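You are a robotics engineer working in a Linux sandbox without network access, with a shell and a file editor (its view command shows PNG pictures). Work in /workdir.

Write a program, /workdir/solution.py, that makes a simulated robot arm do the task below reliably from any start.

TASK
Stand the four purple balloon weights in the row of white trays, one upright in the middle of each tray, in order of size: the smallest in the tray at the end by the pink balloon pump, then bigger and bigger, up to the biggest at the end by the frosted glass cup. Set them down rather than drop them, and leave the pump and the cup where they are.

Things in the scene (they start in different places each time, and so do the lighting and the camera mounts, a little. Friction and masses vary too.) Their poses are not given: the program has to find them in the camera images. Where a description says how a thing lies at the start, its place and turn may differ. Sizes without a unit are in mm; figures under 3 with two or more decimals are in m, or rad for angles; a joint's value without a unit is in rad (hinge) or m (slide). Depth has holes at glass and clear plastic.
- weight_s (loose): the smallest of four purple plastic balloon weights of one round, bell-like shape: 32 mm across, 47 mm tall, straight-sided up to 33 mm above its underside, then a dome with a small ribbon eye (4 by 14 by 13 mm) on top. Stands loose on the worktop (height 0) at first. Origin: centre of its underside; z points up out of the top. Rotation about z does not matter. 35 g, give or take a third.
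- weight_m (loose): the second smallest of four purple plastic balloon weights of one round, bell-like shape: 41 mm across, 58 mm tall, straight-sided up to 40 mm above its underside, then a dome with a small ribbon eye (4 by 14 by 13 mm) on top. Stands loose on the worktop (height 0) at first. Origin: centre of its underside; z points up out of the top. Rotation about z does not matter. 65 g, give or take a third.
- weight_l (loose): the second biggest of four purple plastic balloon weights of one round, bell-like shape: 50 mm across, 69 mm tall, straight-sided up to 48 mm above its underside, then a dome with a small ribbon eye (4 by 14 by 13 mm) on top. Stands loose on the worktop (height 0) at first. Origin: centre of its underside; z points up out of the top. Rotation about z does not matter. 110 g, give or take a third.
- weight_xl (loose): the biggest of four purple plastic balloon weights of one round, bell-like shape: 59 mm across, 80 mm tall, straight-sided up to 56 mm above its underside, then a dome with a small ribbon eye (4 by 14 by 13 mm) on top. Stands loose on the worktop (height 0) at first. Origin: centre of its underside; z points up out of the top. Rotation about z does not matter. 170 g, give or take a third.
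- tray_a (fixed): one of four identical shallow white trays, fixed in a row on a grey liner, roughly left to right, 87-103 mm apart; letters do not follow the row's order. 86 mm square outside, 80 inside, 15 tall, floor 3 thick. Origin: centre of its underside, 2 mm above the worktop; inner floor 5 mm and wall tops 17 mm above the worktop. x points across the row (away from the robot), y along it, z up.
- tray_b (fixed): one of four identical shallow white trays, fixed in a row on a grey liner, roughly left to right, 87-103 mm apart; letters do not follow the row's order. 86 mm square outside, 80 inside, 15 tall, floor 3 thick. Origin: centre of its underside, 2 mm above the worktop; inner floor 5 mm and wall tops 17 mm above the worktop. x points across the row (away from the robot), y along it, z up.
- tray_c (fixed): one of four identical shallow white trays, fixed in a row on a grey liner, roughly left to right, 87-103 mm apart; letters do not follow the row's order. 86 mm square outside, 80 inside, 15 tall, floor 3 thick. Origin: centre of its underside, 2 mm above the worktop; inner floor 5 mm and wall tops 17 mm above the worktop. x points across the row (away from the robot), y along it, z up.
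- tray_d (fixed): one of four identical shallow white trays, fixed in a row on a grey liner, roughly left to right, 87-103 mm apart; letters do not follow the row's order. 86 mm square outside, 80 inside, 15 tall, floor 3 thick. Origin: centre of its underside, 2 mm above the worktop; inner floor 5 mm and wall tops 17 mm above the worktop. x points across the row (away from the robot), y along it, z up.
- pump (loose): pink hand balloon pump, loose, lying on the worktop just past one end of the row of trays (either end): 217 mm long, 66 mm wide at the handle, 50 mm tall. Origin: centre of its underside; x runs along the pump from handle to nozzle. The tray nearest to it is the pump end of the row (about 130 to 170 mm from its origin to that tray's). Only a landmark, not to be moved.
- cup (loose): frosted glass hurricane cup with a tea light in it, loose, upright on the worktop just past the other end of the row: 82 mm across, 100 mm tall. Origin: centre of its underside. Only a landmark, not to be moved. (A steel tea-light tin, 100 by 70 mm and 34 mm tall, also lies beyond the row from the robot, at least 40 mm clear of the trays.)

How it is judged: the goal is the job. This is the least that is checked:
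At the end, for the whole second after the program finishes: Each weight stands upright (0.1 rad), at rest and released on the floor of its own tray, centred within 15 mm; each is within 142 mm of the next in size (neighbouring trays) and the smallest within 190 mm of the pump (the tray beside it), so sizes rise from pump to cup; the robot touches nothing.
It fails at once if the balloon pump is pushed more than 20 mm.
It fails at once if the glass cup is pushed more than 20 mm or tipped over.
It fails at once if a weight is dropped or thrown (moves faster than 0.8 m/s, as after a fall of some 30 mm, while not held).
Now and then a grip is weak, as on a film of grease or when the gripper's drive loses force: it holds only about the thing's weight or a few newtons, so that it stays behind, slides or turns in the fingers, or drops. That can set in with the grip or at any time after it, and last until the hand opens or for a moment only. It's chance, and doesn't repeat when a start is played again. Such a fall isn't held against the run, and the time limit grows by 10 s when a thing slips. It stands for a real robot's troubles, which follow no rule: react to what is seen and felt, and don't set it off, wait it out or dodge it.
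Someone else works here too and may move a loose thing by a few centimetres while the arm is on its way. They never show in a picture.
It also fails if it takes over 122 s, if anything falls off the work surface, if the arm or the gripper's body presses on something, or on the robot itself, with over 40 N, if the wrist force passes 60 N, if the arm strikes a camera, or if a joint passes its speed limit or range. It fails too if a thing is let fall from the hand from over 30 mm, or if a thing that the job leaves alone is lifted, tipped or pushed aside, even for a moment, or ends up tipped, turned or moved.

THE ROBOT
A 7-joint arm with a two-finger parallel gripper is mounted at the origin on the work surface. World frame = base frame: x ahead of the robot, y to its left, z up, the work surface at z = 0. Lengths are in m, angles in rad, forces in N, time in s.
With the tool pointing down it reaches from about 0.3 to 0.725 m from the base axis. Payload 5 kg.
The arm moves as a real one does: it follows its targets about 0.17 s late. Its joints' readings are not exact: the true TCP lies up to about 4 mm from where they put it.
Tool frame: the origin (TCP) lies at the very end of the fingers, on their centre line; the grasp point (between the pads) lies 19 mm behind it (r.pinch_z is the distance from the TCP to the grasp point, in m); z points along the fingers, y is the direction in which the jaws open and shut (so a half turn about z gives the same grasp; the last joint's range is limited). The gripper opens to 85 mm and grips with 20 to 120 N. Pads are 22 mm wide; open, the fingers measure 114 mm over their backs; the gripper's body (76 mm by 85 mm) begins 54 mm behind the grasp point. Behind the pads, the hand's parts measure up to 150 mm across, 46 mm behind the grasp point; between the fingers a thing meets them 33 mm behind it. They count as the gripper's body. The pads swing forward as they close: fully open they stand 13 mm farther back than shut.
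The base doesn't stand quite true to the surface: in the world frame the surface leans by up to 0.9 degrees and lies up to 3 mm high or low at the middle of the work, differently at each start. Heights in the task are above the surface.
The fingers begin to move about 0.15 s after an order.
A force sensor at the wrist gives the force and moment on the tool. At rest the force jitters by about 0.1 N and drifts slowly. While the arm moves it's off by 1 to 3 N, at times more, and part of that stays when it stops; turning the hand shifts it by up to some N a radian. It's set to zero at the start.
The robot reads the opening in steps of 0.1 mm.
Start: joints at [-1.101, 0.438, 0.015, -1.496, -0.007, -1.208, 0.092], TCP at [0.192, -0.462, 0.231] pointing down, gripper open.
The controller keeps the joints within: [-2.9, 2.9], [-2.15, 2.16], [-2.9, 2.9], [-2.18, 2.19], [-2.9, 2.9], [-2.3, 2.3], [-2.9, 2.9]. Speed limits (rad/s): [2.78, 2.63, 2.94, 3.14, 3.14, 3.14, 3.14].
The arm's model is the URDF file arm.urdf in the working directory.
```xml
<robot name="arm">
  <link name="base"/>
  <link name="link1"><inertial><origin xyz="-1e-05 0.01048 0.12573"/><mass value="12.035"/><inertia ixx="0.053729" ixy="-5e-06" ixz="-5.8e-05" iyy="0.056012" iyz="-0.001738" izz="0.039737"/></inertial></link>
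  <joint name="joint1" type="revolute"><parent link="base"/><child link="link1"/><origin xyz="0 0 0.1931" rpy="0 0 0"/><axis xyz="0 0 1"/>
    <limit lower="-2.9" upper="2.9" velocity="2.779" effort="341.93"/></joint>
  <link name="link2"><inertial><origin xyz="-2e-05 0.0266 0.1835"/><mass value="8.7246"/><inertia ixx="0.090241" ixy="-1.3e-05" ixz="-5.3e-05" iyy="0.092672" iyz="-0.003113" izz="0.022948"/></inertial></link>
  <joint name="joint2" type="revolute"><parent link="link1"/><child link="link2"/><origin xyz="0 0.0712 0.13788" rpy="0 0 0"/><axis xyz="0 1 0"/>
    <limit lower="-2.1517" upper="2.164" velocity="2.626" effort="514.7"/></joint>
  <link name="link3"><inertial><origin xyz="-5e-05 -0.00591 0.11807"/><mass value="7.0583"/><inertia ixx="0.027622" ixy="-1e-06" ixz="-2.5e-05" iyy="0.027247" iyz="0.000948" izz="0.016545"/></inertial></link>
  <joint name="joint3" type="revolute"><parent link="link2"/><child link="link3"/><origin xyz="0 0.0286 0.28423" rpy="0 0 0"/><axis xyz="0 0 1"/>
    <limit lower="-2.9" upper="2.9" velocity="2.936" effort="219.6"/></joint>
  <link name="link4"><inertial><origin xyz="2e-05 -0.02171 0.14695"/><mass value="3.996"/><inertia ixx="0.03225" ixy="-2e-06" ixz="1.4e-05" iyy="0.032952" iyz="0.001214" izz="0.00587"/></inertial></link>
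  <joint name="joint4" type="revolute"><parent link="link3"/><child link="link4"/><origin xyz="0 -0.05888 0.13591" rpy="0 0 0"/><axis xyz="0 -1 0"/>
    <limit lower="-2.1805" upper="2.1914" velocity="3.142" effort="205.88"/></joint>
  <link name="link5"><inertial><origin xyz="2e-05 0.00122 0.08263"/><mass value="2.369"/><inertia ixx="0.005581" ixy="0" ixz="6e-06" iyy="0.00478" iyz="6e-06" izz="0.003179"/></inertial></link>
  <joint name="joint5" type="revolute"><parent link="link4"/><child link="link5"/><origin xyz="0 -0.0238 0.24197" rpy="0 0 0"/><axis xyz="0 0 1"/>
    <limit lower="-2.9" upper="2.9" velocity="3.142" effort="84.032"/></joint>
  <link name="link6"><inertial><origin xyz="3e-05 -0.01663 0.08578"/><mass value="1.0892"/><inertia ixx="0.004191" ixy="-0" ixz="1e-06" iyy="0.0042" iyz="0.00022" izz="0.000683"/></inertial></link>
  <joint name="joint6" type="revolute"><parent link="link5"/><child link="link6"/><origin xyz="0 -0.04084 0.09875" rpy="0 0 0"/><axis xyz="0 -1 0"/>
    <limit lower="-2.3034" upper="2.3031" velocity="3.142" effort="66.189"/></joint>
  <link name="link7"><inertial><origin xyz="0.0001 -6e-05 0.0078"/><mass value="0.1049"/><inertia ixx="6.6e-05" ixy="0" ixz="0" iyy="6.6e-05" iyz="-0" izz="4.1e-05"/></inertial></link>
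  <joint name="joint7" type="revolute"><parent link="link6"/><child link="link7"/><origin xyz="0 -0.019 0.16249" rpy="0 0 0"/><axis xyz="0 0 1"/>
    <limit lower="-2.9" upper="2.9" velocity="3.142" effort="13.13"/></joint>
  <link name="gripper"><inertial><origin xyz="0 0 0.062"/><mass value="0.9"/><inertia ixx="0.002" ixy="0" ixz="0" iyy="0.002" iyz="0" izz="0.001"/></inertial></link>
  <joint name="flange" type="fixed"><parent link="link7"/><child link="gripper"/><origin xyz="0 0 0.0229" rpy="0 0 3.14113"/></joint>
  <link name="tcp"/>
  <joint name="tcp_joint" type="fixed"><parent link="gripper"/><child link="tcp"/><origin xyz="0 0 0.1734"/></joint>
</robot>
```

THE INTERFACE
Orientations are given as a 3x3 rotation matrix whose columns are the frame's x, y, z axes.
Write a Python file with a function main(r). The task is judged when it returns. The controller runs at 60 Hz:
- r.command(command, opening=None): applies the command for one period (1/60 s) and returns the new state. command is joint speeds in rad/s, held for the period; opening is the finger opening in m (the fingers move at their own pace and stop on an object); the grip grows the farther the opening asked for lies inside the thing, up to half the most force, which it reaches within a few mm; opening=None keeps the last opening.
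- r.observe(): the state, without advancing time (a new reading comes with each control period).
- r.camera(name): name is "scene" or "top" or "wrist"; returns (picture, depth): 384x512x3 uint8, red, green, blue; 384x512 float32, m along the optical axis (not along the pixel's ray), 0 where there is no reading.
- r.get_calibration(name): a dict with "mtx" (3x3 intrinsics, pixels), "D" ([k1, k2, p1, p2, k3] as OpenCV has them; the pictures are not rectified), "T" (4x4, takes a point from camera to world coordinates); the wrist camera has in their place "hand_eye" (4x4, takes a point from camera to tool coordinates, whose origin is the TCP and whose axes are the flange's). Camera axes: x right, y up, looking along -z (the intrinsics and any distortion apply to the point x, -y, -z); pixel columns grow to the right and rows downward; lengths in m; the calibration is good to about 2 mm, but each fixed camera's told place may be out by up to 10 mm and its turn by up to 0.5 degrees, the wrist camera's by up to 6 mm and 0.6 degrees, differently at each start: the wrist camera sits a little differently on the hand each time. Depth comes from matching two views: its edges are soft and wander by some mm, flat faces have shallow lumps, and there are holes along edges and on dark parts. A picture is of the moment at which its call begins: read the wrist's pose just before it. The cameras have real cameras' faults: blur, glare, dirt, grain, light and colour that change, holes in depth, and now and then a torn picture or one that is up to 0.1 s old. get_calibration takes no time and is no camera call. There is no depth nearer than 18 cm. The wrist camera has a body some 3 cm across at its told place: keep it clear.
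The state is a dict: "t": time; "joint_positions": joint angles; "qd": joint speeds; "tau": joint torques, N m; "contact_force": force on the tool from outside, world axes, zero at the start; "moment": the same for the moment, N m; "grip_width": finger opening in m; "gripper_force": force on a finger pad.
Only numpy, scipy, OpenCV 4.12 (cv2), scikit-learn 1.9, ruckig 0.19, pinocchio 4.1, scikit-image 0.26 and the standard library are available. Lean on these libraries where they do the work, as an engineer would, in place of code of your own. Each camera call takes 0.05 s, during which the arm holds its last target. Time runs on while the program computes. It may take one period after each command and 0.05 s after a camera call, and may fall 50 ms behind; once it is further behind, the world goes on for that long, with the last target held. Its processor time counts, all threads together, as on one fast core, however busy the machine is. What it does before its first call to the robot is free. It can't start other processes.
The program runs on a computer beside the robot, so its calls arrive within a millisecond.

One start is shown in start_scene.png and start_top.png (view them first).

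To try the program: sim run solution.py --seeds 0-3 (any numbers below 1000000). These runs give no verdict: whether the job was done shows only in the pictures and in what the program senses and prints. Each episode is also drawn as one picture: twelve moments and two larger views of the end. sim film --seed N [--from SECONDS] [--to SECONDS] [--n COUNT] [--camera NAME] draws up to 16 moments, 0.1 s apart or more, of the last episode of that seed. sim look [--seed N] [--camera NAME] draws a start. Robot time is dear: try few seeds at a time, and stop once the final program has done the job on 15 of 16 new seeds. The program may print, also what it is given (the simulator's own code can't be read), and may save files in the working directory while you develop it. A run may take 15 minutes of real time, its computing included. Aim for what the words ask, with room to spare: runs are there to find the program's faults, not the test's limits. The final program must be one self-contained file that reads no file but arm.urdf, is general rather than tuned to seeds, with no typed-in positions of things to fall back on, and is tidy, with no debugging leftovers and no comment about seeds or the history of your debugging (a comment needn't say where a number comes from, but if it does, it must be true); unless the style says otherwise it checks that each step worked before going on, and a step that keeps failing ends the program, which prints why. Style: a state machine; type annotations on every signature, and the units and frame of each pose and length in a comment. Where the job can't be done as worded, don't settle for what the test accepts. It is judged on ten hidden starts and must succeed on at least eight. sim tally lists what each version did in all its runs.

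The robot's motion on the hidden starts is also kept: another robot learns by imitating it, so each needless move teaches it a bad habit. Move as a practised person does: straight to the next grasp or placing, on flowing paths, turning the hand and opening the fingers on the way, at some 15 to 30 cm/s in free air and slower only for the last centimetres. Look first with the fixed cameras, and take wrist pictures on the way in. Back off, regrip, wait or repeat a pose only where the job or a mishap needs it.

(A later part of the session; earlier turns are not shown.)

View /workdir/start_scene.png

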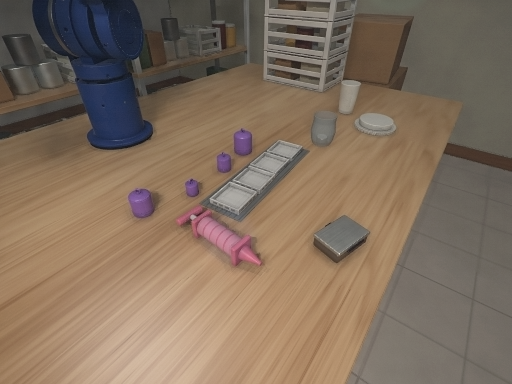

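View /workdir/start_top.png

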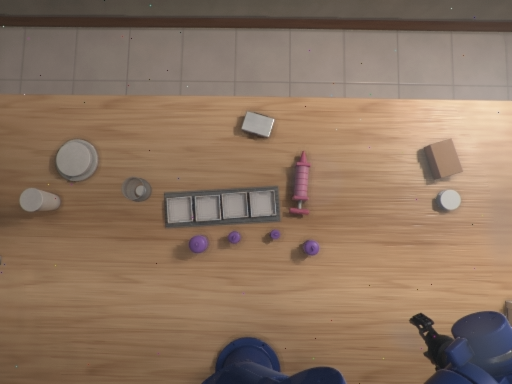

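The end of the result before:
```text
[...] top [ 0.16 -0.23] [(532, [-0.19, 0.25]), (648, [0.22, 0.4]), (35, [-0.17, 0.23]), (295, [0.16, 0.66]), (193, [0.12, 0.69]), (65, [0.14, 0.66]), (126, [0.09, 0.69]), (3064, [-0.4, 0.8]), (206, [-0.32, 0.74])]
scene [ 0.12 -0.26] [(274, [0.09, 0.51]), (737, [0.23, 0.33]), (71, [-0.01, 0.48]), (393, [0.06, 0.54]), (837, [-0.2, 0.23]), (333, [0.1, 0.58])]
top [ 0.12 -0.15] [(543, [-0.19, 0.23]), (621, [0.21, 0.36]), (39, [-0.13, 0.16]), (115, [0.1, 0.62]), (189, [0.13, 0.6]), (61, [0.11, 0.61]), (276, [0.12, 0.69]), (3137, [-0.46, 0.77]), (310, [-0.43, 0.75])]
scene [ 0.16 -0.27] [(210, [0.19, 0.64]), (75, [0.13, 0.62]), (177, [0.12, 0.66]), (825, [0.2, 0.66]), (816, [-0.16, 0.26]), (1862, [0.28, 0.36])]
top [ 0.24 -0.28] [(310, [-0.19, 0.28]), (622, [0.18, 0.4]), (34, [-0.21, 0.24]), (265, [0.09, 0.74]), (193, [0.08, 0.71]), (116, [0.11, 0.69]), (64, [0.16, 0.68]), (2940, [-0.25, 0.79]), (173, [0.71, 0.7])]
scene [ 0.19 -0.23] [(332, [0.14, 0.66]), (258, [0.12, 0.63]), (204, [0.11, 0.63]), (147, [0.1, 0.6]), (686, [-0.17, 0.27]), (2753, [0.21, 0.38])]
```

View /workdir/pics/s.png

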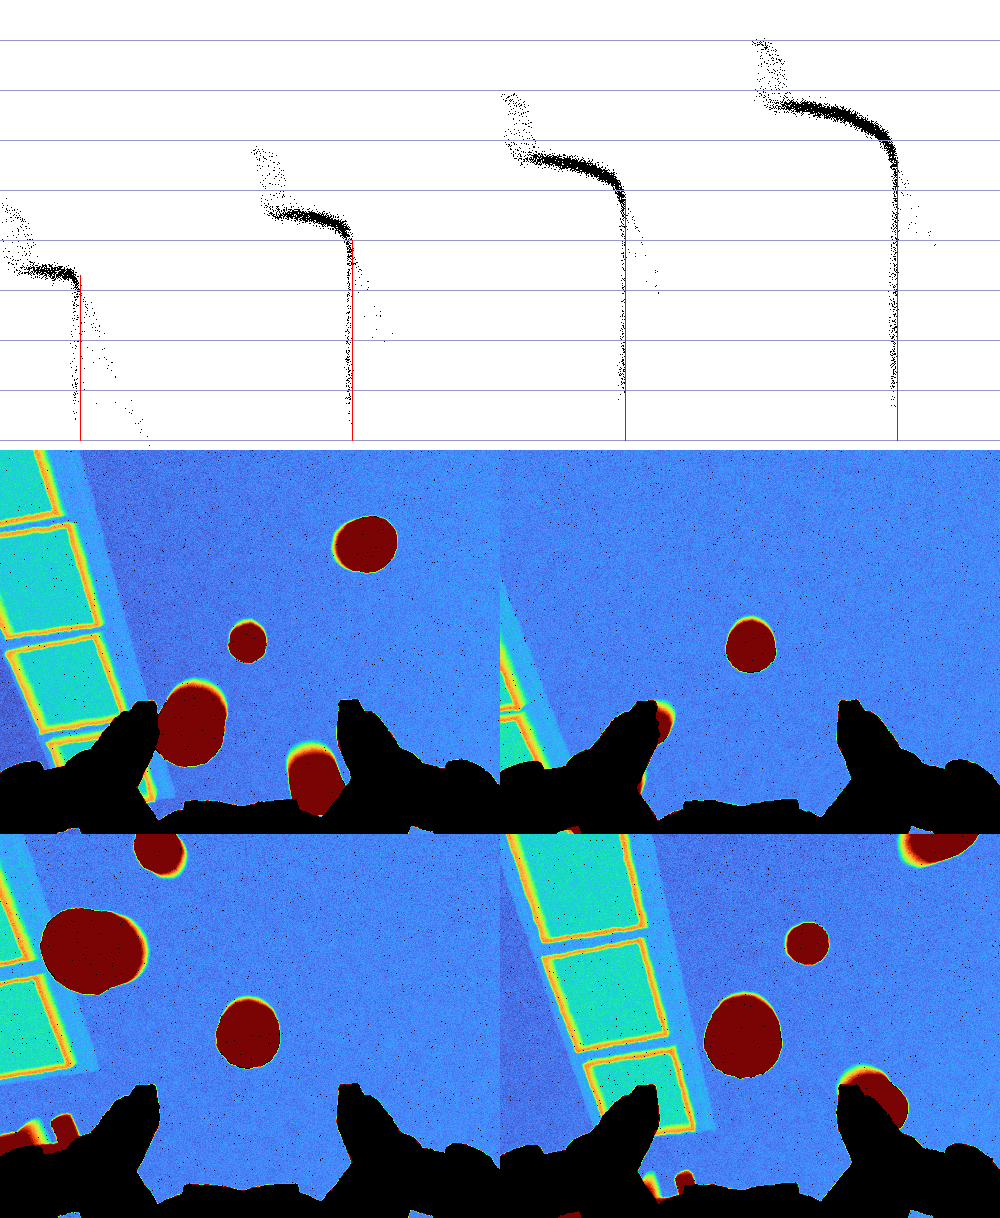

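```bash
cd /workdir; cat > solution.py <<'E'
"""Stand four balloon weights in a row of trays, smallest by the pump, biggest by the cup.

Units are m, rad, N and s. Frames:
  world  the robot's base frame; a "height" is measured above the worktop instead.
  tool   origin at the TCP, z along the fingers, y along the jaws' travel.
  row    the world's x, y turned so that x runs across the row of trays and y along it.
A hand pose is [x, y, z, yaw, pitch]: the TCP in the world frame, the heading of the tool's
x axis, and the hand's lean about the tool's y axis (0 is pointing straight down).
"""
from __future__ import annotations

import itertools
from collections import Counter, deque
from dataclasses import dataclass
from enum import Enum, auto
from pathlib import Path
from typing import Any, Callable, Iterator

import cv2
import numpy as np
import pinocchio as pin
import ruckig
from scipy.optimize import least_squares

Array = np.ndarray
cv2.setNumThreads(1)

PERIOD = 1 / 60                 # s
TIME_LIMIT = 118.0              # s
MAX_TRIES = 7                   # approaches or searches per weight
UP = np.array([0.0, 0.0, 1.0])  # world frame

# Trays, m: middle of a wall from the tray's centre, heights, and centre-to-centre spacing.
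WALL = 0.0415
RIM_HEIGHT = 0.017
FLOOR_HEIGHT = 0.005
SPACING = (0.086, 0.104)
CENTRED = 0.009                 # m; a weight farther from its tray's centre is set again
EYE_HEIGHT = 0.013              # m
CUP_RADIUS, CUP_HEIGHT = 0.041, 0.100   # m

# Hand, m in the tool frame.
FULL_OPENING = 0.085
PAD_HALF_WIDTH = 0.011
PAD_SWING = 0.013               # the open pads end this far behind the TCP
PALM = 0.052                    # the palm lies this far behind the TCP
# The pads swing forward as they squeeze and so press a standing weight on the worktop.
# A light grip keeps that force low, and lets the pads slide if a touchdown comes early.
SQUEEZE = 0.00045               # m; ordered opening inside the measured one
FIRM_GRIP = 9.0                 # N on a pad

# Motion.
FREE_SPEED, CARRY_SPEED = 0.28, 0.25    # m/s
RISE_SPEED, FALL_SPEED = 0.22, 0.16     # m/s
TOUCH_SPEED = 0.015                     # m/s
TOUCH_ZONE = 0.005              # m above the expected touchdown, crossed at TOUCH_SPEED
LOOK_ABOVE = 0.070              # m; TCP above a weight's top on the way to it
LAST_LOOK_ABOVE = 0.035         # m; much lower, and the wrist camera has no depth on the weight
SIDE_MARGIN, TOP_MARGIN = 0.010, 0.018  # m kept from things in passing
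TOUCH_FORCE, BUMP_FORCE = 4.0, 10.0     # N


class Failure(Exception):
    """The job cannot go on; the message says why."""


@dataclass(frozen=True)
class Size:
    """One of the four weights; lengths in m from its axis or its underside."""
    name: str
    radius: float
    straight: float
    height: float


SIZES = (Size("small", 0.016, 0.033, 0.047), Size("medium", 0.0205, 0.040, 0.058),
         Size("large", 0.025, 0.048, 0.069), Size("extra large", 0.0295, 0.056, 0.080))


@dataclass
class Weight:
    """Where a weight is."""
    size: Size
    base: Array     # centre of the underside: world x, y and height, m
    axis: Array     # unit vector out of its top, world frame

    @property
    def tilt(self) -> float:
        """Angle from upright, rad."""
        return float(np.arccos(np.clip(self.axis[2], -1, 1)))

    @property
    def middle(self) -> Array:
        """Middle of the straight part: world x, y and height, m."""
        return self.base + self.axis * self.size.straight / 2

    def distance(self, points: Array) -> Array:
        """Approximate signed distance (m) of points (world x, y, height) from its surface."""
        size, offset = self.size, points - self.base
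        along = offset @ self.axis
        radial = np.sqrt(np.maximum((offset ** 2).sum(1) - along ** 2, 1e-12))
        crown = size.height - EYE_HEIGHT
        dome = crown - 0.7 * (crown - size.straight) * (radial / size.radius) ** 2
        body = np.maximum.reduce([radial - 0.98 * size.radius, -along, along - dome])
        eye = np.hypot(radial, along - crown - EYE_HEIGHT / 2) - 0.4 * EYE_HEIGHT
        return np.minimum(body, eye)

    def outline(self) -> Array:
        """Points (world x, y, height; m) around its underside and shoulder, and on its eye."""
        side = np.cross(self.axis, UP) if self.tilt > 0.01 else np.array([1.0, 0.0, 0.0])
        side /= np.linalg.norm(side)
        turn = np.linspace(0, 2 * np.pi, 12, endpoint=False)[:, None]
        ring = self.size.radius * (np.cos(turn) * side + np.sin(turn) * np.cross(self.axis, side))
        return self.base + np.vstack([ring, ring + self.axis * self.size.straight,
                                      self.axis * self.size.height])

    def discs(self) -> Array:
        """The weight as obstacles: rows of world x, y, radius and height of the top, m."""
        size = self.size
        foot = self.base + UP * size.radius * np.sin(self.tilt)
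        crown = foot + self.axis * (size.height - EYE_HEIGHT)
        eye = self.base + self.axis * size.height
        return np.array([[*foot[:2], size.radius, foot[2]], [*crown[:2], size.radius, crown[2]],
                         [*eye[:2], EYE_HEIGHT / 2, eye[2]]])


# ---------------------------------------------------------------------------- perception

@dataclass
class View:
    """What one picture shows; the arrays have one entry per pixel."""
    points: Array       # world x, y and height, m; NaN without depth
    purple: Array
    pink: Array
    plane: Array        # the worktop: world z = plane @ [x, y, 1], m
    tolerance: float    # m; how closely the points follow a true surface


class Camera:
    """Takes pictures and turns them into points above the worktop."""

    def __init__(self, robot: Any, name: str, stride: int, tolerance: float) -> None:
        """Every stride-th pixel is used; tolerance is in m."""
        self.robot, self.name, self.stride, self.tolerance = robot, name, stride, tolerance
        self.calibration = robot.get_calibration(name)
        # Camera to tool frame for the wrist camera, camera to world frame for the others.
        self.mount = np.array(self.calibration["hand_eye" if name == "wrist" else "T"], float)
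        rows, columns = np.mgrid[0:384:stride, 0:512:stride]
        self.rays = self.rays_at(np.stack([columns, rows], -1)).astype(np.float32)

    def rays_at(self, pixels: Array) -> Array:
        """Rays of unit depth (camera frame) through pixels given as (column, row)."""
        flat = cv2.undistortPoints(pixels.reshape(-1, 1, 2).astype(float),
                                   self.calibration["mtx"], self.calibration["D"])[:, 0]
        return np.c_[flat[:, 0], -flat[:, 1], -np.ones(len(flat))].reshape(*pixels.shape[:-1], 3)

    def steady_picture(self) -> tuple[Array, Array]:
        """Colour and depth (m) of a still scene: the median of three pictures."""
        shots = [self.robot.camera(self.name) for _ in range(3)]
        colour, depth = (np.maximum(np.minimum(a, b), np.minimum(np.maximum(a, b), c))
                         for a, b, c in zip(*shots))
        return colour, depth

    def view(self, colour: Array, depth: Array, carrier: Array, row: Row | None) -> View | None:
        """Interpret a picture; carrier (4x4) takes the frame of the mount to the world frame."""
        pose = (carrier @ self.mount).astype(np.float32)
        depth = depth[::self.stride, ::self.stride]
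        depth = np.where(depth > 0, depth, np.float32(np.nan))
        points = (self.rays * depth[..., None]) @ pose[:3, :3].T + pose[:3, 3]
        colour = cv2.blur(colour, (2, 2))[::self.stride, ::self.stride]
        logs = np.log(colour.astype(np.float32) + 8)
        red, blue = logs[..., 0] - logs[..., 1], logs[..., 2] - logs[..., 1]

        sample = points[::4, ::4].reshape(-1, 3).astype(float)
        bare = (np.abs(sample[:, 2]) < 0.035) & (np.hypot(sample[:, 0] - 0.45, sample[:, 1]) < 0.6)
        if row is not None:
            bare &= ~row.covers(sample[:, :2])
        if bare.sum() < 100:
            return None
        design, level = np.c_[sample[bare, :2], np.ones(bare.sum())], sample[bare, 2]
        plane = np.array([0.0, 0.0, np.median(level)])
        for band in (0.012, 0.006, 0.004, 0.003):
            flat = np.abs(level - design @ plane) < band
            plane = np.linalg.lstsq(design[flat], level[flat], rcond=None)[0]
        points[..., 2] -= plane[0] * points[..., 0] + plane[1] * points[..., 1] + plane[2]

        # The wood's hue gives away the light's colour cast.
        red -= np.clip(np.median(red[::4, ::4].ravel()[bare]) - 0.18, -0.1, 0.1)
        blue -= np.clip(np.median(blue[::4, ::4].ravel()[bare]) + 0.25, -0.1, 0.1)
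        raised = (points[..., 2] > 0.008) & (points[..., 2] < 0.12)
        purple = raised & (red > 0.04) & (blue > 0.08) & (blue > 0.62 * red)
        pink = raised & (red > 0.2) & (blue > 0) & (blue < 0.55 * red)
        return View(points, purple, pink, plane, self.tolerance)

    def align_to_fingers(self, depth: Array, opening: float) -> bool:
        """Correct the wrist camera's place from the outline of the fully open pads (opening, m).

        The fingers are too near for depth, so they show as a hole of known place and size.
        """
        hole = cv2.morphologyEx((depth == 0).astype(np.uint8), cv2.MORPH_OPEN, np.ones((3, 3)))
        _, labels = cv2.connectedComponents(hole)
        hand = np.isin(labels, labels[-1][labels[-1] > 0])
        centre, ends, faces = hand.shape[1] // 2, [], []
        for outward in (-1, 1):
            half = hand[:, centre::outward]
            top = int(half.any(axis=1).argmax())
            rows = np.arange(top + 8, top + 32)
            if rows[-1] >= len(half):
                return False
            inner = half[rows].argmax(axis=1)
            columns = inner[0] + np.arange(4, 12)
            faces.append(np.c_[centre + outward * (inner - 0.5), rows])
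            ends.append(np.c_[centre + outward * columns, half[:, columns].argmax(axis=0) - 0.5])
        end_rays, face_rays = (self.rays_at(np.vstack(pixels)) @ self.mount[:3, :3].T
                               for pixels in (ends, faces))

        def misfit(place: Array) -> Array:
            """Distances (m) of the outline from the pads' edges, for a place in the tool frame."""
            end, face = (place + rays * (-PAD_SWING - place[2]) / rays[:, 2:]
                         for rays in (end_rays, face_rays))
            return np.r_[end[:, 0] - PAD_HALF_WIDTH, np.abs(face[:, 1]) - opening / 2]

        fit = least_squares(misfit, self.mount[:3, 3], loss="soft_l1", f_scale=0.0005)
        if np.linalg.norm(fit.x - self.mount[:3, 3]) > 0.012 or np.median(np.abs(fit.fun)) > 0.001:
            return False
        self.mount[:3, 3] = fit.x
        return True


def clusters(points: Array, cell: float = 0.005) -> list[Array]:
    """Split points (world x, y, height; m) into heaps apart in plan, the fullest first."""
    if len(points) == 0:
        return []
    index = ((points[:, :2] - points[:, :2].min(0)) / cell).astype(int)
    grid = np.zeros(index.max(0) + 1, np.uint8)
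    grid[index[:, 0], index[:, 1]] = 1
    count, labels = cv2.connectedComponents(grid)
    label = labels[index[:, 0], index[:, 1]]
    heaps = [points[label == k] for k in np.flatnonzero(np.bincount(label, minlength=count) >= 15)]
    return sorted(heaps, key=len, reverse=True)


def purple_points(view: View) -> Array:
    """Points on weights (world x, y, height; m), without those smeared along depth edges."""
    height = np.nan_to_num(view.points[..., 2])
    step = cv2.morphologyEx(height, cv2.MORPH_GRADIENT, np.ones((2, 2)))
    points = view.points[view.purple & (step < 0.015)].astype(float)
    return points[(np.hypot(points[:, 0], points[:, 1]) < 0.9) & (points[:, 0] > 0.1)]


def thinned(points: Array, count: int) -> Array:
    """At most count of the points, evenly picked."""
    return points[np.linspace(0, len(points) - 1, min(count, len(points))).astype(int)]


def fit_standing(heap: Array, tolerance: float, row: Row) -> Weight | None:
    """The upright weight that explains a heap of points to within tolerance (m), if any."""
    points, guesses = thinned(heap, 200), []
    floor = row.floor_height(heap[:, :2].mean(0))
    for size in SIZES:
        cap = heap[heap[:, 2] > floor + size.straight - 0.006, :2]
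        if len(cap) >= 10:
            guesses.append(Weight(size, np.r_[(cap.min(0) + cap.max(0)) / 2, floor], UP))
    if not guesses:
        return None
    guess = min(guesses, key=lambda w: np.minimum(np.abs(w.distance(points)), 0.008).mean())
    fit = least_squares(lambda base: Weight(guess.size, base, UP).distance(points), guess.base,
                        loss="cauchy", f_scale=tolerance / 2, x_scale=0.001, max_nfev=12)
    seen = cv2.contourArea(cv2.convexHull(np.float32(heap[:, :2] * 1000))) / 1e6
    if (np.mean(np.abs(fit.fun) < tolerance) < 0.75 or abs(fit.x[2] - floor) > 0.002 + tolerance
            or seen < 0.5 * np.pi * guess.size.radius ** 2):
        return None
    return Weight(guess.size, np.r_[fit.x[:2], floor], UP)


def standing_weights(view: View, row: Row) -> dict[Size, Weight]:
    """The upright weights in a view."""
    fits = (fit_standing(heap, view.tolerance, row) for heap in clusters(purple_points(view))[:6])
    return {weight.size: weight for weight in reversed(list(fits)) if weight is not None}


def fit_fallen(heap: Array, size: Size, tolerance: float) -> Weight | None:
    """The weight of a size, in any attitude, that explains a heap to within tolerance (m)."""
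    points = thinned(heap, 300)

    def posed(x: Array) -> Weight:
        """From its middle (world x, y, height; m), its tilt and the tilt's heading (rad)."""
        axis = np.array([np.sin(x[3]) * np.cos(x[4]), np.sin(x[3]) * np.sin(x[4]), np.cos(x[3])])
        return Weight(size, x[:3] - axis * size.straight / 2, axis)

    middle = points.mean(0) - UP * 0.7 * size.radius
    fits = [least_squares(lambda x: posed(x).distance(points), np.r_[middle, tilt, heading],
                          loss="soft_l1", f_scale=tolerance / 2, max_nfev=20,
                          x_scale=[0.001, 0.001, 0.001, 0.05, 0.05])
            for tilt, count in ((0.4, 4), (np.pi / 2, 8))
            for heading in np.linspace(0, 2 * np.pi, count, endpoint=False)]
    best = min(fits, key=lambda fit: fit.cost)
    return posed(best.x) if np.mean(np.abs(best.fun) < tolerance) > 0.75 else None


def weighted_median(readings: list[tuple[float, float]]) -> float:
    """Median of (value, trust) pairs."""
    values, trust = np.array(sorted(readings)).T
    return float(values[np.searchsorted(np.cumsum(trust), trust.sum() / 2)])


def row_axes(heading: float) -> Array:
    """2x2 matrix from world x, y to the frame of a row whose x axis has this heading (rad)."""
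    return np.array([[np.cos(heading), np.sin(heading)], [-np.sin(heading), np.cos(heading)]])


def find_trays(view: View) -> tuple[float, Array]:
    """The best row of four square rims in a fixed view: its score, and centres (world x, y; m)."""
    cell, count, centre = 0.002, 440, np.array([0.56, 0.0])     # a map of the arm's reach, m
    tall = cv2.dilate((view.points[..., 2] > 0.024).astype(np.uint8), np.ones((7, 7))) > 0
    points = view.points[~tall & (np.abs(view.points[..., :2] - centre).max(-1) < 0.43)]
    index = np.round((points[:, :2] - centre) / cell + count / 2).astype(int) @ [count, 1]
    total, hits = (cv2.GaussianBlur(np.bincount(index, values, count ** 2).reshape(count, count)
                                    .astype(np.float32), (0, 0), 1.0)
                   for values in (np.clip(points[:, 2], -0.003, RIM_HEIGHT), None))
    relief = total / (hits + 0.01)
    steps = range(round(SPACING[0] / cell), round(SPACING[1] / cell) + 1)

    def best_row(heading: float) -> tuple[float, Array]:
        """Score and centres (world x, y; m) of the best row at a heading (rad)."""
        axes, origin = row_axes(heading), np.array([count / 4, count / 2])
        to_map = np.c_[axes.T, count / 2 - axes.T @ origin][::-1]
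        turned = cv2.warpAffine(relief, to_map, (count // 2, count), flags=cv2.WARP_INVERSE_MAP | 1)
        outer, inner, floor = (cv2.blur(turned, (n, n)) for n in (45, 39, 31))
        ring = (outer * 45 ** 2 - inner * 39 ** 2) / (45 ** 2 - 39 ** 2)
        rim = ring - floor + 0.5 * np.minimum(floor, FLOOR_HEIGHT)
        chains = [rim]      # chains[k]: the best k + 1 trays that begin at each cell
        for _ in range(3):
            following = cv2.dilate(chains[-1], np.ones((len(steps), 1)), anchor=(0, 0))
            chains.append(rim[:len(following) - steps[0]] + following[steps[0]:])
        along, across = np.unravel_index(chains[3].argmax(), chains[3].shape)
        cells = [along]
        for chain in chains[2::-1]:
            first = cells[-1] + steps[0]
            cells.append(first + chain[first:first + len(steps), across].argmax())
        return float(chains[3].max()), centre + (np.c_[[across] * 4, cells] - origin) * cell @ axes

    coarse = max(np.radians(np.arange(-39, 40, 3)), key=lambda heading: best_row(heading)[0])
    return max(map(best_row, coarse + np.radians(np.arange(-1.5, 1.6, 0.5))), key=lambda r: r[0])


class Row:
    """The four trays, pump end first: roughly known at first, then measured from the wrist."""

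    def __init__(self, centres: Array) -> None:
        """centres: world x, y, m."""
        along = (centres[3] - centres[0]) * np.sign(centres[3, 1] - centres[0, 1])
        self.axes = row_axes(np.arctan2(-along[0], along[1]))
        self.rough = centres @ self.axes.T      # row frame, m
        self.local = self.rough.copy()          # row frame, m
        self.readings: dict[tuple[int, int], list[tuple[float, float]]] = {}

    @property
    def centres(self) -> Array:
        """World x, y, m."""
        return self.local @ self.axes

    @property
    def shift(self) -> Array:
        """How far the trays have turned out to lie from the rough guess: world x, y, m."""
        return (self.local - self.rough).mean(0) @ self.axes

    def measured(self, tray: int) -> bool:
        """Whether the wrist camera has fixed this tray or a neighbour in both directions."""
        return all(any((k, axis) in self.readings for k in (tray - 1, tray, tray + 1))
                   for axis in (0, 1))

    def covers(self, xy: Array) -> Array:
        """Which places (world x, y; m) may lie on the trays or their liner."""
        local = xy @ self.axes.T
        return ((local > self.local.min(0) - 0.08) & (local < self.local.max(0) + 0.08)).all(-1)

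    def floor_height(self, xy: Array) -> float:
        """Height (m) of what a weight would stand on at world x, y (m)."""
        return FLOOR_HEIGHT * float(np.abs(self.axes @ xy - self.local).max(1).min() < WALL)

    def rims(self, count: int = 9) -> Array:
        """Points along the tops of the walls, count on each: row frame, m."""
        run, wall = np.linspace(-WALL, WALL, count), np.full(count, WALL)
        square = np.vstack([np.c_[run, wall], np.c_[run, -wall], np.c_[wall, run], np.c_[-wall, run]])
        return (self.local[:, None] + square).reshape(-1, 2)

    def measure(self, view: View, trust: float) -> float:
        """Refine the trays from a wrist view; returns how far (m) it is from what was known."""
        height = np.nan_to_num(view.points[..., 2])
        tall = cv2.dilate((height > RIM_HEIGHT + 0.006).astype(np.uint8), np.ones((7, 7))) > 0
        points = view.points[(height > RIM_HEIGHT - 0.005) & ~tall][:, :2].astype(float)
        points = points[self.covers(points)] @ self.axes.T
        if len(points) < 100:
            return 0.0

        cell, reach = 0.002, 13     # the search spans reach cells of cell m either way
        corner = self.local.min(0) - 0.082
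        shape = ((self.local.max(0) + 0.082 - corner) / cell).astype(int) + 2
        seen, model = np.zeros((2, *shape), np.float32)
        for grid, marks in ((seen, points), (model, self.rims(45))):
            grid[tuple(np.round((marks - corner) / cell).astype(int).T)] = 1
        model = cv2.GaussianBlur(model, (0, 0), 1.0)[reach:-reach, reach:-reach]
        offsets = np.moveaxis(np.mgrid[-reach:reach + 1, -reach:reach + 1], 0, -1) * cell
        score = cv2.matchTemplate(seen, model, cv2.TM_CCORR) * (1 - 200 * (offsets ** 2).sum(-1))
        found = self.local + offsets[np.unravel_index(score.argmax(), score.shape)]

        fixed: set[tuple[int, int]] = set()
        for _ in range(2):
            owner = np.abs(points[:, 1:] - found[:, 1]).argmin(1)
            for tray, axis in itertools.product(range(4), range(2)):
                offset = points[owner == tray] - found[tray]
                offset = offset[np.abs(offset[:, 1 - axis]) < WALL - 0.006, axis]
                walls = [offset[np.abs(offset - wall) < 0.005] - wall for wall in (-WALL, WALL)]
                errors = [np.median(wall) for wall in walls if len(wall) >= 20]
                if errors:
                    found[tray, axis] += np.mean(errors)
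                    fixed.add((tray, axis))
        if len({axis for _, axis in fixed}) < 2 or len(fixed) < 3:
            return 0.0
        for key in fixed:
            self.readings.setdefault(key, []).append((found[key], trust))
        for axis in (0, 1):
            known = {tray: weighted_median(values) - self.rough[tray, axis]
                     for (tray, a), values in sorted(self.readings.items()) if a == axis}
            self.local[:, axis] = self.rough[:, axis] + np.interp(range(4), list(known),
                                                                  list(known.values()))
        return float(max(np.median([abs(found[key] - self.local[key]) for key in fixed
                                    if key[1] == axis]) for axis in (0, 1)))


def bystanders(view: View, camera: Camera, weights: list[Weight]) -> Array:
    """Things to keep clear of, from above: rows of world x, y, radius and top height, m."""
    height, cell = view.points[..., 2], 0.012
    robot = cv2.dilate((height > 0.15).astype(np.uint8), np.ones((15, 15))) > 0
    points = view.points[(height > 0.024) & ~robot].astype(float)
    keep = (np.hypot(points[:, 0], points[:, 1]) < 0.95) & (points[:, 0] > 0.2)
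    keep &= np.abs(points[:, 1]) < 0.6
    for weight in weights:
        keep &= np.linalg.norm(points[:, :2] - weight.base[:2], axis=1) > weight.size.radius + 0.02
    points = points[keep][np.argsort(-points[keep, 2])]
    cells, highest = np.unique(np.round(points[:, :2] / cell), axis=0, return_index=True)
    discs = [np.c_[cells * cell, np.full(len(cells), cell * 0.7), points[highest, 2]]]

    # The glass cup leaves a hole in the depth.
    hole = cv2.morphologyEx((np.isnan(height) & ~robot).astype(np.uint8), cv2.MORPH_OPEN,
                            np.ones((3, 3)))
    _, _, stats, centroids = cv2.connectedComponentsWithStats(hole)
    for pixel in centroids[1:][stats[1:, cv2.CC_STAT_AREA] > 250]:
        ray, origin = camera.mount[:3, :3] @ camera.rays_at(pixel), camera.mount[:3, 3]
        place = origin + ray * (CUP_HEIGHT / 2 - origin[2]) / ray[2]
        discs.append([[place[0], place[1], CUP_RADIUS + 0.01, CUP_HEIGHT]])
    return np.vstack(discs)


# -------------------------------------------------------------------------------- motion

def rotation(pose: Array) -> Array:
    """Tool to world rotation of a hand pose."""
    return pin.rpy.rpyToMatrix(np.pi, -pose[4], pose[3])


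def vertical(distance: float) -> Array:
    """The change of hand pose that raises the hand by distance (m)."""
    return np.array([0.0, 0.0, distance, 0.0, 0.0])


def extent(change: Array) -> float:
    """Length (m) of a change of hand pose; a turn counts as an arc of 0.22 m radius."""
    return float(max(np.linalg.norm(change[:3]), 0.22 * np.abs(change[3:]).max(), 1e-6))


class Stroke:
    """A straight, jerk-limited change of hand pose. Strokes add up to curved, flowing paths."""

    def __init__(self, change: Array, speed: float, start: float = 0.0, briskness: float = 1.0,
                 entry_speed: float = 0.0) -> None:
        """Speeds are in m/s, start in s on the arm's clock; briskness scales the acceleration."""
        self.change, self.start, self.length = change, start, extent(change)
        order, path = ruckig.InputParameter(1), ruckig.Trajectory(1)
        order.current_velocity, order.target_position = [entry_speed], [self.length]
        order.max_velocity, order.max_acceleration = [speed], [briskness]
        order.max_jerk = [7.0 * briskness ** 2]
        ruckig.Ruckig(1).calculate(order, path)
        self.times = np.linspace(0, path.duration, int(path.duration / PERIOD) * 2 + 3)
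        self.shares = np.array([path.at_time(t)[0][0] for t in self.times]) / self.length

    @property
    def end(self) -> float:
        """s on the arm's clock."""
        return self.start + self.times[-1]

    def at(self, clock: float) -> Array:
        """The change of pose made by a time (s) on the arm's clock."""
        return self.change * np.interp(clock - self.start, self.times, self.shares)

    def time_to(self, distance: Array) -> Array:
        """Time (s) from its start until it has covered a distance (m)."""
        return np.interp(distance / self.length, self.shares, self.times)


class Arm:
    """Plays strokes on the robot and keeps its latest state."""

    def __init__(self, robot: Any) -> None:
        urdf = Path(__file__).with_name("arm.urdf")
        self.model = pin.buildModelFromUrdf(str(urdf if urdf.exists() else "arm.urdf"))
        self.data, self.frame = self.model.createData(), self.model.getFrameId("tcp")
        self.lower = self.model.lowerPositionLimit + 0.04   # rad
        self.upper = self.model.upperPositionLimit - 0.04   # rad
        self.robot, self.state = robot, robot.observe()
        self.joints = np.array(self.state["joint_positions"], float)    # target, rad
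        tcp = self.tool()
        self.origin = np.r_[tcp[:3, 3], np.arctan2(tcp[1, 0], tcp[0, 0]), 0.0]  # hand pose
        self.strokes: list[Stroke] = []
        self.clock = 0.0                # s; stands still during pictures
        self.opening = FULL_OPENING     # ordered, m
        self.forces = deque([np.array(self.state["contact_force"])], maxlen=12)     # world, N

    def forward(self, joints: Array) -> Array:
        """Tool to world transform (4x4, m) at joint angles (rad)."""
        pin.framesForwardKinematics(self.model, self.data, joints)
        return self.data.oMf[self.frame].homogeneous

    def tool(self) -> Array:
        """The measured tool to world transform (4x4, m)."""
        return self.forward(np.asarray(self.state["joint_positions"], float))

    def jacobian(self, joints: Array) -> Array:
        """The TCP's Jacobian, in world axes, at joint angles (rad)."""
        return pin.computeFrameJacobian(self.model, self.data, joints, self.frame,
                                        pin.LOCAL_WORLD_ALIGNED)

    def inverse(self, pose: Array, joints: Array, rounds: int) -> tuple[Array, float]:
        """Joint angles (rad) for a hand pose, from nearby ones, and the error left (m or rad)."""
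        for _ in range(rounds):
            tcp, jacobian = self.forward(joints), self.jacobian(joints)
            error = np.r_[pose[:3] - tcp[:3, 3], pin.log3(rotation(pose) @ tcp[:3, :3].T)]
            jacobian[:, 2] = 0      # the elbow stays above the arm's plane
            step = jacobian.T @ np.linalg.solve(jacobian @ jacobian.T + 1e-4 * np.eye(6), error)
            joints = np.clip(joints + step, self.lower, self.upper)
        return joints, float(np.linalg.norm(error))

    def can_follow(self, poses: list[Array]) -> bool:
        """Whether the arm can go through these hand poses, clear of limits and singularities."""
        joints, previous = self.joints, self.pose()
        for pose in poses:
            for between in np.linspace(previous, pose, int(extent(pose - previous) / 0.04) + 2)[1:]:
                joints, error = self.inverse(between, joints, 4)
                if abs(joints[5]) < 0.3 or abs(joints[3]) < 0.35:
                    return False
            if error > 0.001:
                return False
            previous = pose
        return True

    def pose(self, clock: float | None = None) -> Array:
        """The ordered hand pose, now or at a time (s) on the arm's clock."""
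        clock = self.clock if clock is None else clock
        return self.origin + sum(stroke.at(clock) for stroke in self.strokes)

    def side_speed(self) -> float:
        """The TCP's measured horizontal speed, m/s."""
        return float(np.linalg.norm(self.jacobian(self.joints)[:2] @ self.state["qd"]))

    def jolt(self) -> Array:
        """Change of the force on the tool over the last 0.2 s: world frame, N."""
        return self.forces[-1] - self.forces[0]

    def add(self, change: Array, speed: float, briskness: float = 1.0) -> None:
        """Begin a further stroke now, at a speed in m/s."""
        self.strokes.append(Stroke(change, speed, self.clock, briskness))

    def tick(self) -> None:
        """Advance by one control period."""
        if self.state["t"] > TIME_LIMIT:
            raise Failure("the time is up")
        self.clock += PERIOD
        self.origin = self.origin + sum(s.change for s in self.strokes if s.end <= self.clock)
        self.strokes = [s for s in self.strokes if s.end > self.clock]
        speeds = (self.inverse(self.pose(), self.joints, 2)[0] - self.joints) / PERIOD
        speeds /= max(1.0, np.abs(speeds / (0.75 * self.model.velocityLimit)).max())
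        self.joints = self.joints + speeds * PERIOD
        self.state = self.robot.command(speeds, self.opening)
        self.forces.append(np.array(self.state["contact_force"]))

    def moving(self) -> Iterator[None]:
        """Play the strokes to their end, yielding after each control period."""
        while self.strokes:
            self.tick()
            yield

    def finish(self, settle: float = 0.0) -> None:
        """Play the strokes to their end, then give the lagging arm settle s to catch up."""
        while self.strokes:
            self.tick()
        for _ in range(round(settle / PERIOD)):
            self.tick()

    def brake(self) -> None:
        """Give up the path and come smoothly to rest."""
        here, velocity = self.pose(), (self.pose(self.clock + PERIOD) - self.pose()) / PERIOD
        speed = extent(velocity)
        self.origin = here
        self.strokes = [Stroke(velocity * 0.1, speed, self.clock, 2.0, entry_speed=speed)]
        self.finish()

    def yield_to_contact(self) -> None:
        """Give up the path and pull the target back to where the hand was stopped."""
        self.origin, self.strokes = self.pose(), []
        self.add(np.r_[self.tool()[:3, 3] - self.origin[:3], 0, 0], 0.4, briskness=8.0)


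def pad_setback(opening: float) -> float:
    """How far (m) the pads end behind the TCP at an opening (m)."""
    return PAD_SWING * (opening / FULL_OPENING) ** 2.7


def hand_outline(opening: float) -> Array:
    """Corners (tool frame, m) of the fingers, body, wrist and camera at an opening (m)."""
    jaw, tip = opening / 2, pad_setback(opening)
    rectangles = [      # centre's x, half length, half width, distance behind the TCP
        (0, PAD_HALF_WIDTH, jaw, tip), (0, PAD_HALF_WIDTH, jaw + 0.0145, tip),
        (0, 0.014, jaw + 0.022, tip + 0.035), (0, 0.019, 0.01, PALM),
        (0, 0.019, 0.063 + 0.28 * jaw, 0.065), (0, 0.038, 0.043, 0.073), (0, 0.038, 0.012, 0.073),
        (0, 0.042, 0.02, 0.12), (0, 0.05, 0.03, 0.18), (0.08, 0.02, 0.018, 0.124),
        (0.08, 0.02, 0.018, 0.16)]
    return np.array([[x + i * length, j * width, -behind] for x, length, width, behind in rectangles
                     for i in (-1, 1) for j in (-1, 1)])


def gaps(pose: Array, outline: Array, discs: Array) -> tuple[Array, Array]:
    """Sideways and vertical gaps (m) of each outline point (tool frame) to each near obstacle.

    discs are rows of world x, y, radius and world z of the top, in m.
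    """
    points = outline @ rotation(pose).T + pose[:3]
    reach = np.linalg.norm(points[:, :2] - pose[:2], axis=1).max() + 0.03
    near = discs[np.linalg.norm(discs[:, :2] - pose[:2], axis=1) - discs[:, 2] < reach]
    side = np.hypot(points[:, :1] - near[:, 0], points[:, 1:2] - near[:, 1]) - near[:, 2]
    return side, points[:, 2:] - near[:, 3]


def room(pose: Array, outline: Array, discs: Array) -> float:
    """Clearance (m, at most 0.015) of the hand at a pose; heights are surer, so they count more."""
    side, above = gaps(pose, outline, discs)
    return float(np.maximum(side, 2.5 * above).min(initial=0.015))


def plan_hop(arm: Arm, goal: Array, outline: Array, discs: Array, worktop: float, speed: float,
             cruise: float, overlap: float) -> float:
    """Order a move up, across and down to a hand pose, overlapping as far as obstacles allow.

    worktop and cruise (the least z of the crossing) are world z in m, speed is in m/s. The fall
    begins at most overlap s before the crossing ends. Returns that end, s on the arm's clock.
    """
    start = arm.pose()
    across = Stroke((goal - start) * [1, 1, 0, 1, 1], speed)
    covered = np.linspace(0, across.length, int(across.length / 0.008) + 3)[1:-1]
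    needed = np.empty(len(covered))     # least world z of the TCP on the way, m
    for i, distance in enumerate(covered):
        pose = start + across.change * distance / across.length
        from_end = min(distance, across.length - distance)
        side, above = gaps(pose, outline, discs)
        lowest = (outline @ rotation(pose)[2]).min() + pose[2] - worktop
        clear = above[side < min(SIDE_MARGIN, 0.004 + from_end)].min(initial=lowest)
        needed[i] = pose[2] - clear + min(TOP_MARGIN, 0.003 + from_end)
        # Near the base the elbow folds fully unless the hand stays high.
        needed[i] = max(needed[i], np.sqrt(max(0.37 ** 2 - pose[:2] @ pose[:2], 0)) - 0.03)
    cruise = max(cruise, goal[2], needed.max())
    passing = across.time_to(covered)

    rise = Stroke(vertical(cruise - start[2]), RISE_SPEED, arm.clock)
    across.start = arm.clock
    if cruise > start[2]:
        across.start += max(0.0, (rise.time_to(needed - start[2]) - passing).max())
    else:
        rise.times = rise.times * max(1.0, across.times[-1] / max(rise.times[-1], PERIOD))
    fall = Stroke(vertical(goal[2] - cruise), FALL_SPEED)
    earliest = (passing - fall.time_to(cruise - needed))[needed > goal[2]].max(initial=0.0)
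    fall.start = max(across.start + earliest, across.end - overlap,
                     rise.end - (0.1 if cruise > start[2] else overlap), arm.clock)
    arm.strokes += [rise, across, fall]
    return across.end


# ------------------------------------------------------------------------------- the job

class State(Enum):
    SURVEY = auto()
    CHOOSE = auto()
    APPROACH = auto()
    GRIP = auto()
    CARRY = auto()
    RELEASE = auto()
    INSPECT = auto()
    SEARCH = auto()
    WITHDRAW = auto()
    DONE = auto()


@dataclass
class Transfer:
    """One pick and place."""
    pick: Array         # hand pose
    place: Array        # hand pose
    weight: Weight      # as it is before
    result: Weight      # as it will be after


def open_for(size: Size) -> float:
    """The opening (m) with which the fingers pass down around a weight."""
    return min(2 * size.radius + 0.026, FULL_OPENING)


def grasp_height(size: Size) -> float:
    """TCP above a weight's underside (m): palm clear of its eye, pads clear of a tray's rim."""
    return max(size.height - PALM + 0.007, RIM_HEIGHT - FLOOR_HEIGHT + 0.006)


def distance_to_segment(point: Array, start: Array, end: Array) -> float:
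    """All in world x, y, m."""
    run = end - start
    share = np.clip((point - start) @ run / (run @ run + 1e-12), 0, 1)
    return float(np.linalg.norm(start + share * run - point))


class Job:
    """The state machine. Each state's method does its step, checks it and names the next state."""

    def __init__(self, robot: Any) -> None:
        self.robot, self.arm = robot, Arm(robot)
        self.home = self.arm.pose()     # hand pose out of the fixed cameras' way
        self.top, self.scene = Camera(robot, "top", 1, 0.006), Camera(robot, "scene", 1, 0.004)
        self.wrist = Camera(robot, "wrist", 2, 0.002)
        self.row: Row
        self.trays_seen_by: dict[Camera, Array] = {}    # centres: world x, y, m
        self.bystanders = np.empty((0, 4))              # as returned by bystanders()
        self.planes: list[tuple[Array, Array]] = []     # worktop plane, world x, y seen from (m)
        self.weights: dict[Size, Weight] = {}
        self.size = SIZES[0]                            # the weight being worked on
        self.transfer: Transfer
        self.unchecked: Size | None = None              # set down, but not yet looked at
        self.tries: Counter[Size | State] = Counter()

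    def run(self) -> None:
        steps: dict[State, Callable[[], State]] = {
            State.SURVEY: self.survey, State.CHOOSE: self.choose, State.APPROACH: self.approach,
            State.GRIP: self.grip, State.CARRY: self.carry, State.RELEASE: self.release,
            State.INSPECT: self.inspect, State.SEARCH: self.search, State.WITHDRAW: self.withdraw}
        state = State.SURVEY
        while state is not State.DONE:
            state = steps[state]()

    def report(self, message: str) -> None:
        print(f"{self.arm.state['t']:5.1f} s  {message}")

    def count_try(self, what: Size | State, failure: str) -> None:
        self.tries[what] += 1
        if self.tries[what] > MAX_TRIES:
            raise Failure(failure)

    # What is known of the scene.

    def worktop(self, xy: Array) -> float:
        """World z (m) of the worktop at world x, y (m), from the three nearest wrist views."""
        nearest = sorted(self.planes, key=lambda seen: np.linalg.norm(seen[1] - xy))[:3]
        return float(np.median([plane @ np.r_[xy, 1] for plane, _ in nearest]))

    def in_world(self, point: Array) -> Array:
        """World x, y and height (m) to world x, y, z (m)."""
        return point + UP * self.worktop(point[:2])

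    def tray(self, size: Size) -> Array:
        """Centre of a weight's tray: world x, y, m."""
        return self.row.centres[SIZES.index(size)]

    def is_placed(self, size: Size) -> bool:
        weight = self.weights[size]
        return weight.tilt < 0.05 and np.linalg.norm(weight.base[:2] - self.tray(size)) < CENTRED

    def obstacles(self, without: Size | None = None) -> Array:
        """All that stands on the worktop: rows of world x, y, radius and world z of the top, m."""
        rims = self.row.rims() @ self.row.axes
        discs = np.vstack([self.bystanders + np.r_[self.row.shift, 0, 0],
                           np.c_[rims, np.tile([0.002, RIM_HEIGHT], (len(rims), 1))],
                           *(w.discs() for w in self.weights.values() if w.size != without)])
        here = self.arm.pose()[:2]
        discs[:, 3] += self.worktop(here) + (discs[:, :2] - here) @ self.planes[0][0][:2]
        return discs

    def wrist_view(self) -> View | None:
        """Take a wrist picture and learn the worktop and trays from it; None if it is no good."""
        tool, speed = self.arm.tool(), self.arm.side_speed()
        view = self.wrist.view(*self.robot.camera("wrist"), tool, self.row)
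        if view is None:
            return None
        self.planes.append((view.plane, tool[:2, 3]))
        # An old or torn picture shows the fixed trays out of place; it errs more at speed.
        return view if self.row.measure(view, trust=1 / (0.05 + speed) ** 2) < 0.005 else None

    def look(self) -> dict[Size, Weight]:
        """Update the standing weights from a wrist picture, and return those it shows."""
        view = self.wrist_view()
        seen = standing_weights(view, self.row) if view is not None else {}
        self.weights.update(seen)
        return seen

    def stray_heap(self, view: View, shift: Array, margin: float) -> Array | None:
        """The fullest heap of purple points over margin (m) from all the other weights.

        shift (world x, y; m) is added to the view's points first.
        """
        points = purple_points(view) + np.r_[shift, 0]
        for weight in self.weights.values():
            if weight.size != self.size:
                points = points[weight.distance(points) > margin]
        return next(iter(clusters(points)), None)

    def fixed_views(self) -> Iterator[tuple[View, Array]]:
        """New fixed views, each with the shift (world x, y; m) that lines it up with the trays."""
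        for camera, trays in self.trays_seen_by.items():
            view = camera.view(*self.robot.camera(camera.name), np.eye(4), self.row)
            if view is not None:
                yield view, (self.row.centres - trays).mean(0)

    # Planning.

    def best_order(self, todo: list[Size]) -> tuple[Size, ...]:
        """The order with the least empty travel and the fewest lifts over other weights."""
        trays = {size: self.tray(size) for size in SIZES}

        def effort(order: tuple[Size, ...]) -> float:
            """In m of travel."""
            places = {size: weight.middle[:2] for size, weight in self.weights.items()}
            hand, total = self.arm.pose()[:2], 0.0
            for size in order:
                start, end = places.pop(size), trays[size]
                total += np.linalg.norm(start - hand)
                for other, place in places.items():
                    reach = size.radius + other.radius + 0.02
                    total += 3 * other.height * (distance_to_segment(place, start, end) < reach)
                    total += 10.0 * (np.linalg.norm(place - end) < reach - 0.01)
                hand = places[size] = end
            return total

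        return min(itertools.permutations(todo), key=effort)

    def roomy_pose(self, tcp: Array, yaw: float, discs: Array) -> Array:
        """The upright hand pose at tcp (world, m) that clears the discs, turned least from yaw."""
        outline, bearing = hand_outline(open_for(self.size)), np.arctan2(tcp[1], tcp[0])
        best, least = np.r_[tcp, yaw, 0], np.inf
        for turn in sorted(np.radians(np.arange(-120, 121, 10)), key=abs):
            pose = np.r_[tcp, yaw + turn, 0]
            if abs(turn) < least and abs(pose[3] - bearing) < 2.7:
                cost = abs(turn) + 250 * (0.015 - room(pose, outline, discs))
                best, least = (pose, cost) if cost < least else (best, least)
        return best

    def upright_transfer(self, yaw: float) -> Transfer:
        """Take the standing weight to its tray, gripping it as near to yaw (rad) as may be."""
        weight, discs = self.weights[self.size], self.obstacles(without=self.size)
        result = Weight(self.size, np.r_[self.tray(self.size), FLOOR_HEIGHT], UP)
        hold = UP * grasp_height(self.size)
        pick = self.roomy_pose(self.in_world(weight.base) + hold, yaw, discs)
        place = self.roomy_pose(self.in_world(result.base) + hold, pick[3], discs)
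        return Transfer(pick, place, weight, result)

    def hop(self, goal: Array, outline: Array, discs: Array, speed: float = FREE_SPEED,
            cruise: float = -np.inf, overlap: float = 0.35) -> float:
        """plan_hop over the worktop as it is known now."""
        worktop = max(self.worktop(goal[:2]), self.worktop(self.arm.pose()[:2]))
        return plan_hop(self.arm, goal, outline, discs, worktop, speed, cruise, overlap)

    def empty_hand(self) -> Array:
        """Outline (tool frame, m) of the hand at its present opening."""
        return hand_outline(self.arm.opening)

    def top_of(self, size: Size) -> float:
        """World z (m) of a weight's highest point."""
        weight = self.weights[size]
        return self.worktop(weight.base[:2]) + float(weight.discs()[:, 3].max())

    def check_last_placing(self) -> bool:
        """Look at the weight just set down once the hand is above it; False if it needs more."""
        size = self.unchecked
        if size is None or self.arm.tool()[2, 3] < self.top_of(size) + LAST_LOOK_ABOVE:
            return True
        self.unchecked = None
        if size not in self.look() and size not in self.look():
            self.doubted.add(size)
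            return True
        error = np.linalg.norm(self.weights[size].base[:2] - self.tray(size))
        self.report(f"the {size.name} weight stands {error * 1000:.1f} mm from its tray's centre")
        return self.is_placed(size)

    # States.

    def survey(self) -> State:
        """Find the trays, the pump's end and the weights with the fixed cameras."""
        self.count_try(State.SURVEY, "the fixed cameras do not show the trays, pump and weights")
        views = {camera: camera.view(*camera.steady_picture(), np.eye(4), None)
                 for camera in (self.top, self.scene)}
        if None in views.values():
            return State.SURVEY
        rows = {camera: find_trays(view) for camera, view in views.items()}
        clearest = max(rows.values(), key=lambda found: found[0])[1]
        rows = {camera: centres for camera, (_, centres) in rows.items()
                if np.abs(centres - clearest).max() < 0.04}
        middle = next(iter(rows.values())).mean(0)
        centres = middle + np.mean([c - c.mean(0) for c in rows.values()], axis=0)

        pink = np.vstack([view.points[view.pink][:, :2] for view in views.values()])
        votes = [np.sum(np.linalg.norm(pink - (end + 1.5 * (end - inner)), axis=1) < 0.13)
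                 for end, inner in (centres[[0, 1]], centres[[3, 2]])]
        if max(votes) < 100 + 3 * min(votes):
            return State.SURVEY
        order = slice(None, None, 1 if votes[0] > votes[1] else -1)
        self.row = Row(centres[order])
        self.trays_seen_by = {camera: found[order] for camera, found in rows.items()}

        self.weights = {}
        for camera in (self.scene, self.top):
            self.weights.update(standing_weights(views[camera], self.row))
        if len(self.weights) < len(SIZES) or any(
                np.linalg.norm(a.base - b.base) < a.size.radius + b.size.radius
                for a, b in itertools.combinations(self.weights.values(), 2)):
            return State.SURVEY
        self.bystanders = bystanders(views[self.top], self.top, list(self.weights.values()))

        colour, depth = self.wrist.steady_picture()
        if not self.wrist.align_to_fingers(depth, self.arm.state["grip_width"]):
            self.report("the fingers' outline is unclear: using the wrist camera's told place")
        close_up = self.wrist.view(colour, depth, self.arm.tool(), None)
        if close_up is None:
            return State.SURVEY
        lean = np.mean([view.plane[:2] for view in (*views.values(), close_up)], axis=0)
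        here = self.home[:2]
        self.planes = [(np.r_[lean, close_up.plane @ np.r_[here, 1] - lean @ here], here)]
        self.doubted: set[Size] = set()
        return State.CHOOSE

    def choose(self) -> State:
        """Pick the next weight."""
        todo = [size for size in SIZES if not self.is_placed(size)]
        if not todo:
            return State.WITHDRAW
        self.size = self.best_order(todo)[0]
        return State.APPROACH

    def approach(self) -> State:
        """Bring the open fingers around the weight, steering by wrist pictures on the way."""
        arm, size = self.arm, self.size
        self.count_try(size, f"the {size.name} weight could not be set in its tray")
        self.transfer = self.upright_transfer(arm.pose()[3])
        top = self.top_of(size)
        far = np.linalg.norm(self.transfer.pick[:2] - arm.pose()[:2]) > 0.06
        arrival = self.hop(self.transfer.pick, self.empty_hand(), self.obstacles(),
                           cruise=top + (LOOK_ABOVE if far else LAST_LOOK_ABOVE + 0.015))
        early_looks = [arrival - 0.3, arrival - 0.05] if far else []    # s on the arm's clock
        confirmed = False
        for _ in arm.moving():
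            if np.linalg.norm(arm.jolt()) > BUMP_FORCE:
                return self.bumped()
            if not self.check_last_placing():
                arm.brake()
                return State.CHOOSE
            if self.unchecked is None:
                arm.opening = open_for(size)
            last = (not confirmed and arm.clock > arrival - 0.1 and arm.pose()[2] < arm.tool()[2, 3]
                    < top + LAST_LOOK_ABOVE + 0.003)
            if not last and not (early_looks and arm.clock >= early_looks[0]):
                continue
            early_looks = early_looks[1:]
            if size not in self.look():
                if last:
                    arm.brake()
                    return State.INSPECT
                continue
            early_looks, confirmed = [], last
            if self.is_placed(size):
                arm.brake()
                return State.CHOOSE
            aim, self.transfer = self.transfer.pick, self.upright_transfer(self.transfer.pick[3])
            change = self.transfer.pick - aim
            if extent(change) > (0.010 if last else 0.07):
                self.report(f"the {size.name} weight is not where it was: aiming anew")
                arm.brake()
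                return State.APPROACH
            arm.add(change, FREE_SPEED, briskness=1.5 if last else 1.0)
        return State.GRIP if confirmed else State.INSPECT

    def bumped(self) -> State:
        """Back straight up from an unexpected contact."""
        self.report("unexpected contact: backing off")
        self.arm.yield_to_contact()
        self.arm.add(vertical(0.03), RISE_SPEED, briskness=2.0)
        self.arm.finish()
        return State.INSPECT

    def grip(self) -> State:
        """Close lightly on the weight, and check by the opening and the force that it is held."""
        arm, diameter = self.arm, 2 * self.size.radius
        arm.opening = 0.985 * diameter - 0.0003
        widths: deque[float] = deque(maxlen=3)
        due = arm.clock + 0.25      # s on the arm's clock; by then the fingers have answered
        give_up = arm.clock + 1.6
        while arm.clock < give_up and np.linalg.norm(arm.jolt()) < 4 * BUMP_FORCE:
            arm.tick()
            width = arm.state["grip_width"]
            widths.append(width)
            if arm.state["gripper_force"] > FIRM_GRIP and abs(width - diameter) < 0.003:
                return State.CARRY
            if arm.clock > due and np.ptp(widths) < 0.0002:
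                if abs(width - diameter) > 0.003:
                    break
                arm.opening, due = width - SQUEEZE, arm.clock + 0.2
        self.report(f"no firm grip on the {self.size.name} weight")
        self.let_go()
        return State.APPROACH

    def carry(self) -> State:
        """Carry the weight low over the worktop and lower it until it is felt to touch."""
        arm, transfer = self.arm, self.transfer
        grasp, tray = arm.pose(), SIZES.index(self.size)
        base = self.in_world(transfer.weight.base)
        # The weight in the tool frame, m.
        held = (transfer.weight.outline() - transfer.weight.base + base - grasp[:3]) @ rotation(grasp)
        held_base = (base - grasp[:3]) @ rotation(grasp)

        def above_touchdown() -> Array:
            """The hand pose at which the slow descent begins."""
            tcp = self.in_world(transfer.result.base) - rotation(transfer.place) @ held_base
            return np.r_[tcp + UP * TOUCH_ZONE, transfer.place[3:]]

        goal, must_look = above_touchdown(), not self.row.measured(tray)
        arrival = self.hop(goal, np.vstack([self.empty_hand(), held]), self.obstacles(self.size),
                           CARRY_SPEED, cruise=self.worktop(goal[:2]) + 0.1 * must_look,
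                           overlap=0.1 if must_look else 0.35)
        creep = Stroke(vertical(-TOUCH_ZONE - 0.008), TOUCH_SPEED,
                       max(stroke.end for stroke in arm.strokes) - 0.08)
        arm.strokes.append(creep)
        empty_for = 0
        for _ in arm.moving():
            shut = arm.state["grip_width"] - arm.opening < 0.0002 and arm.state["gripper_force"] < 1
            empty_for = empty_for + 1 if shut else 0
            if empty_for >= 3:
                return self.slipped()
            if must_look and arm.clock > arrival - 0.15:
                must_look, before = False, self.tray(self.size)
                self.wrist_view()
                transfer.result.base[:2] += self.tray(self.size) - before
                arm.add(above_touchdown() - goal, FREE_SPEED)
            if arm.clock < grasp_cleared:
                continue
        return State.RELEASE
E
```

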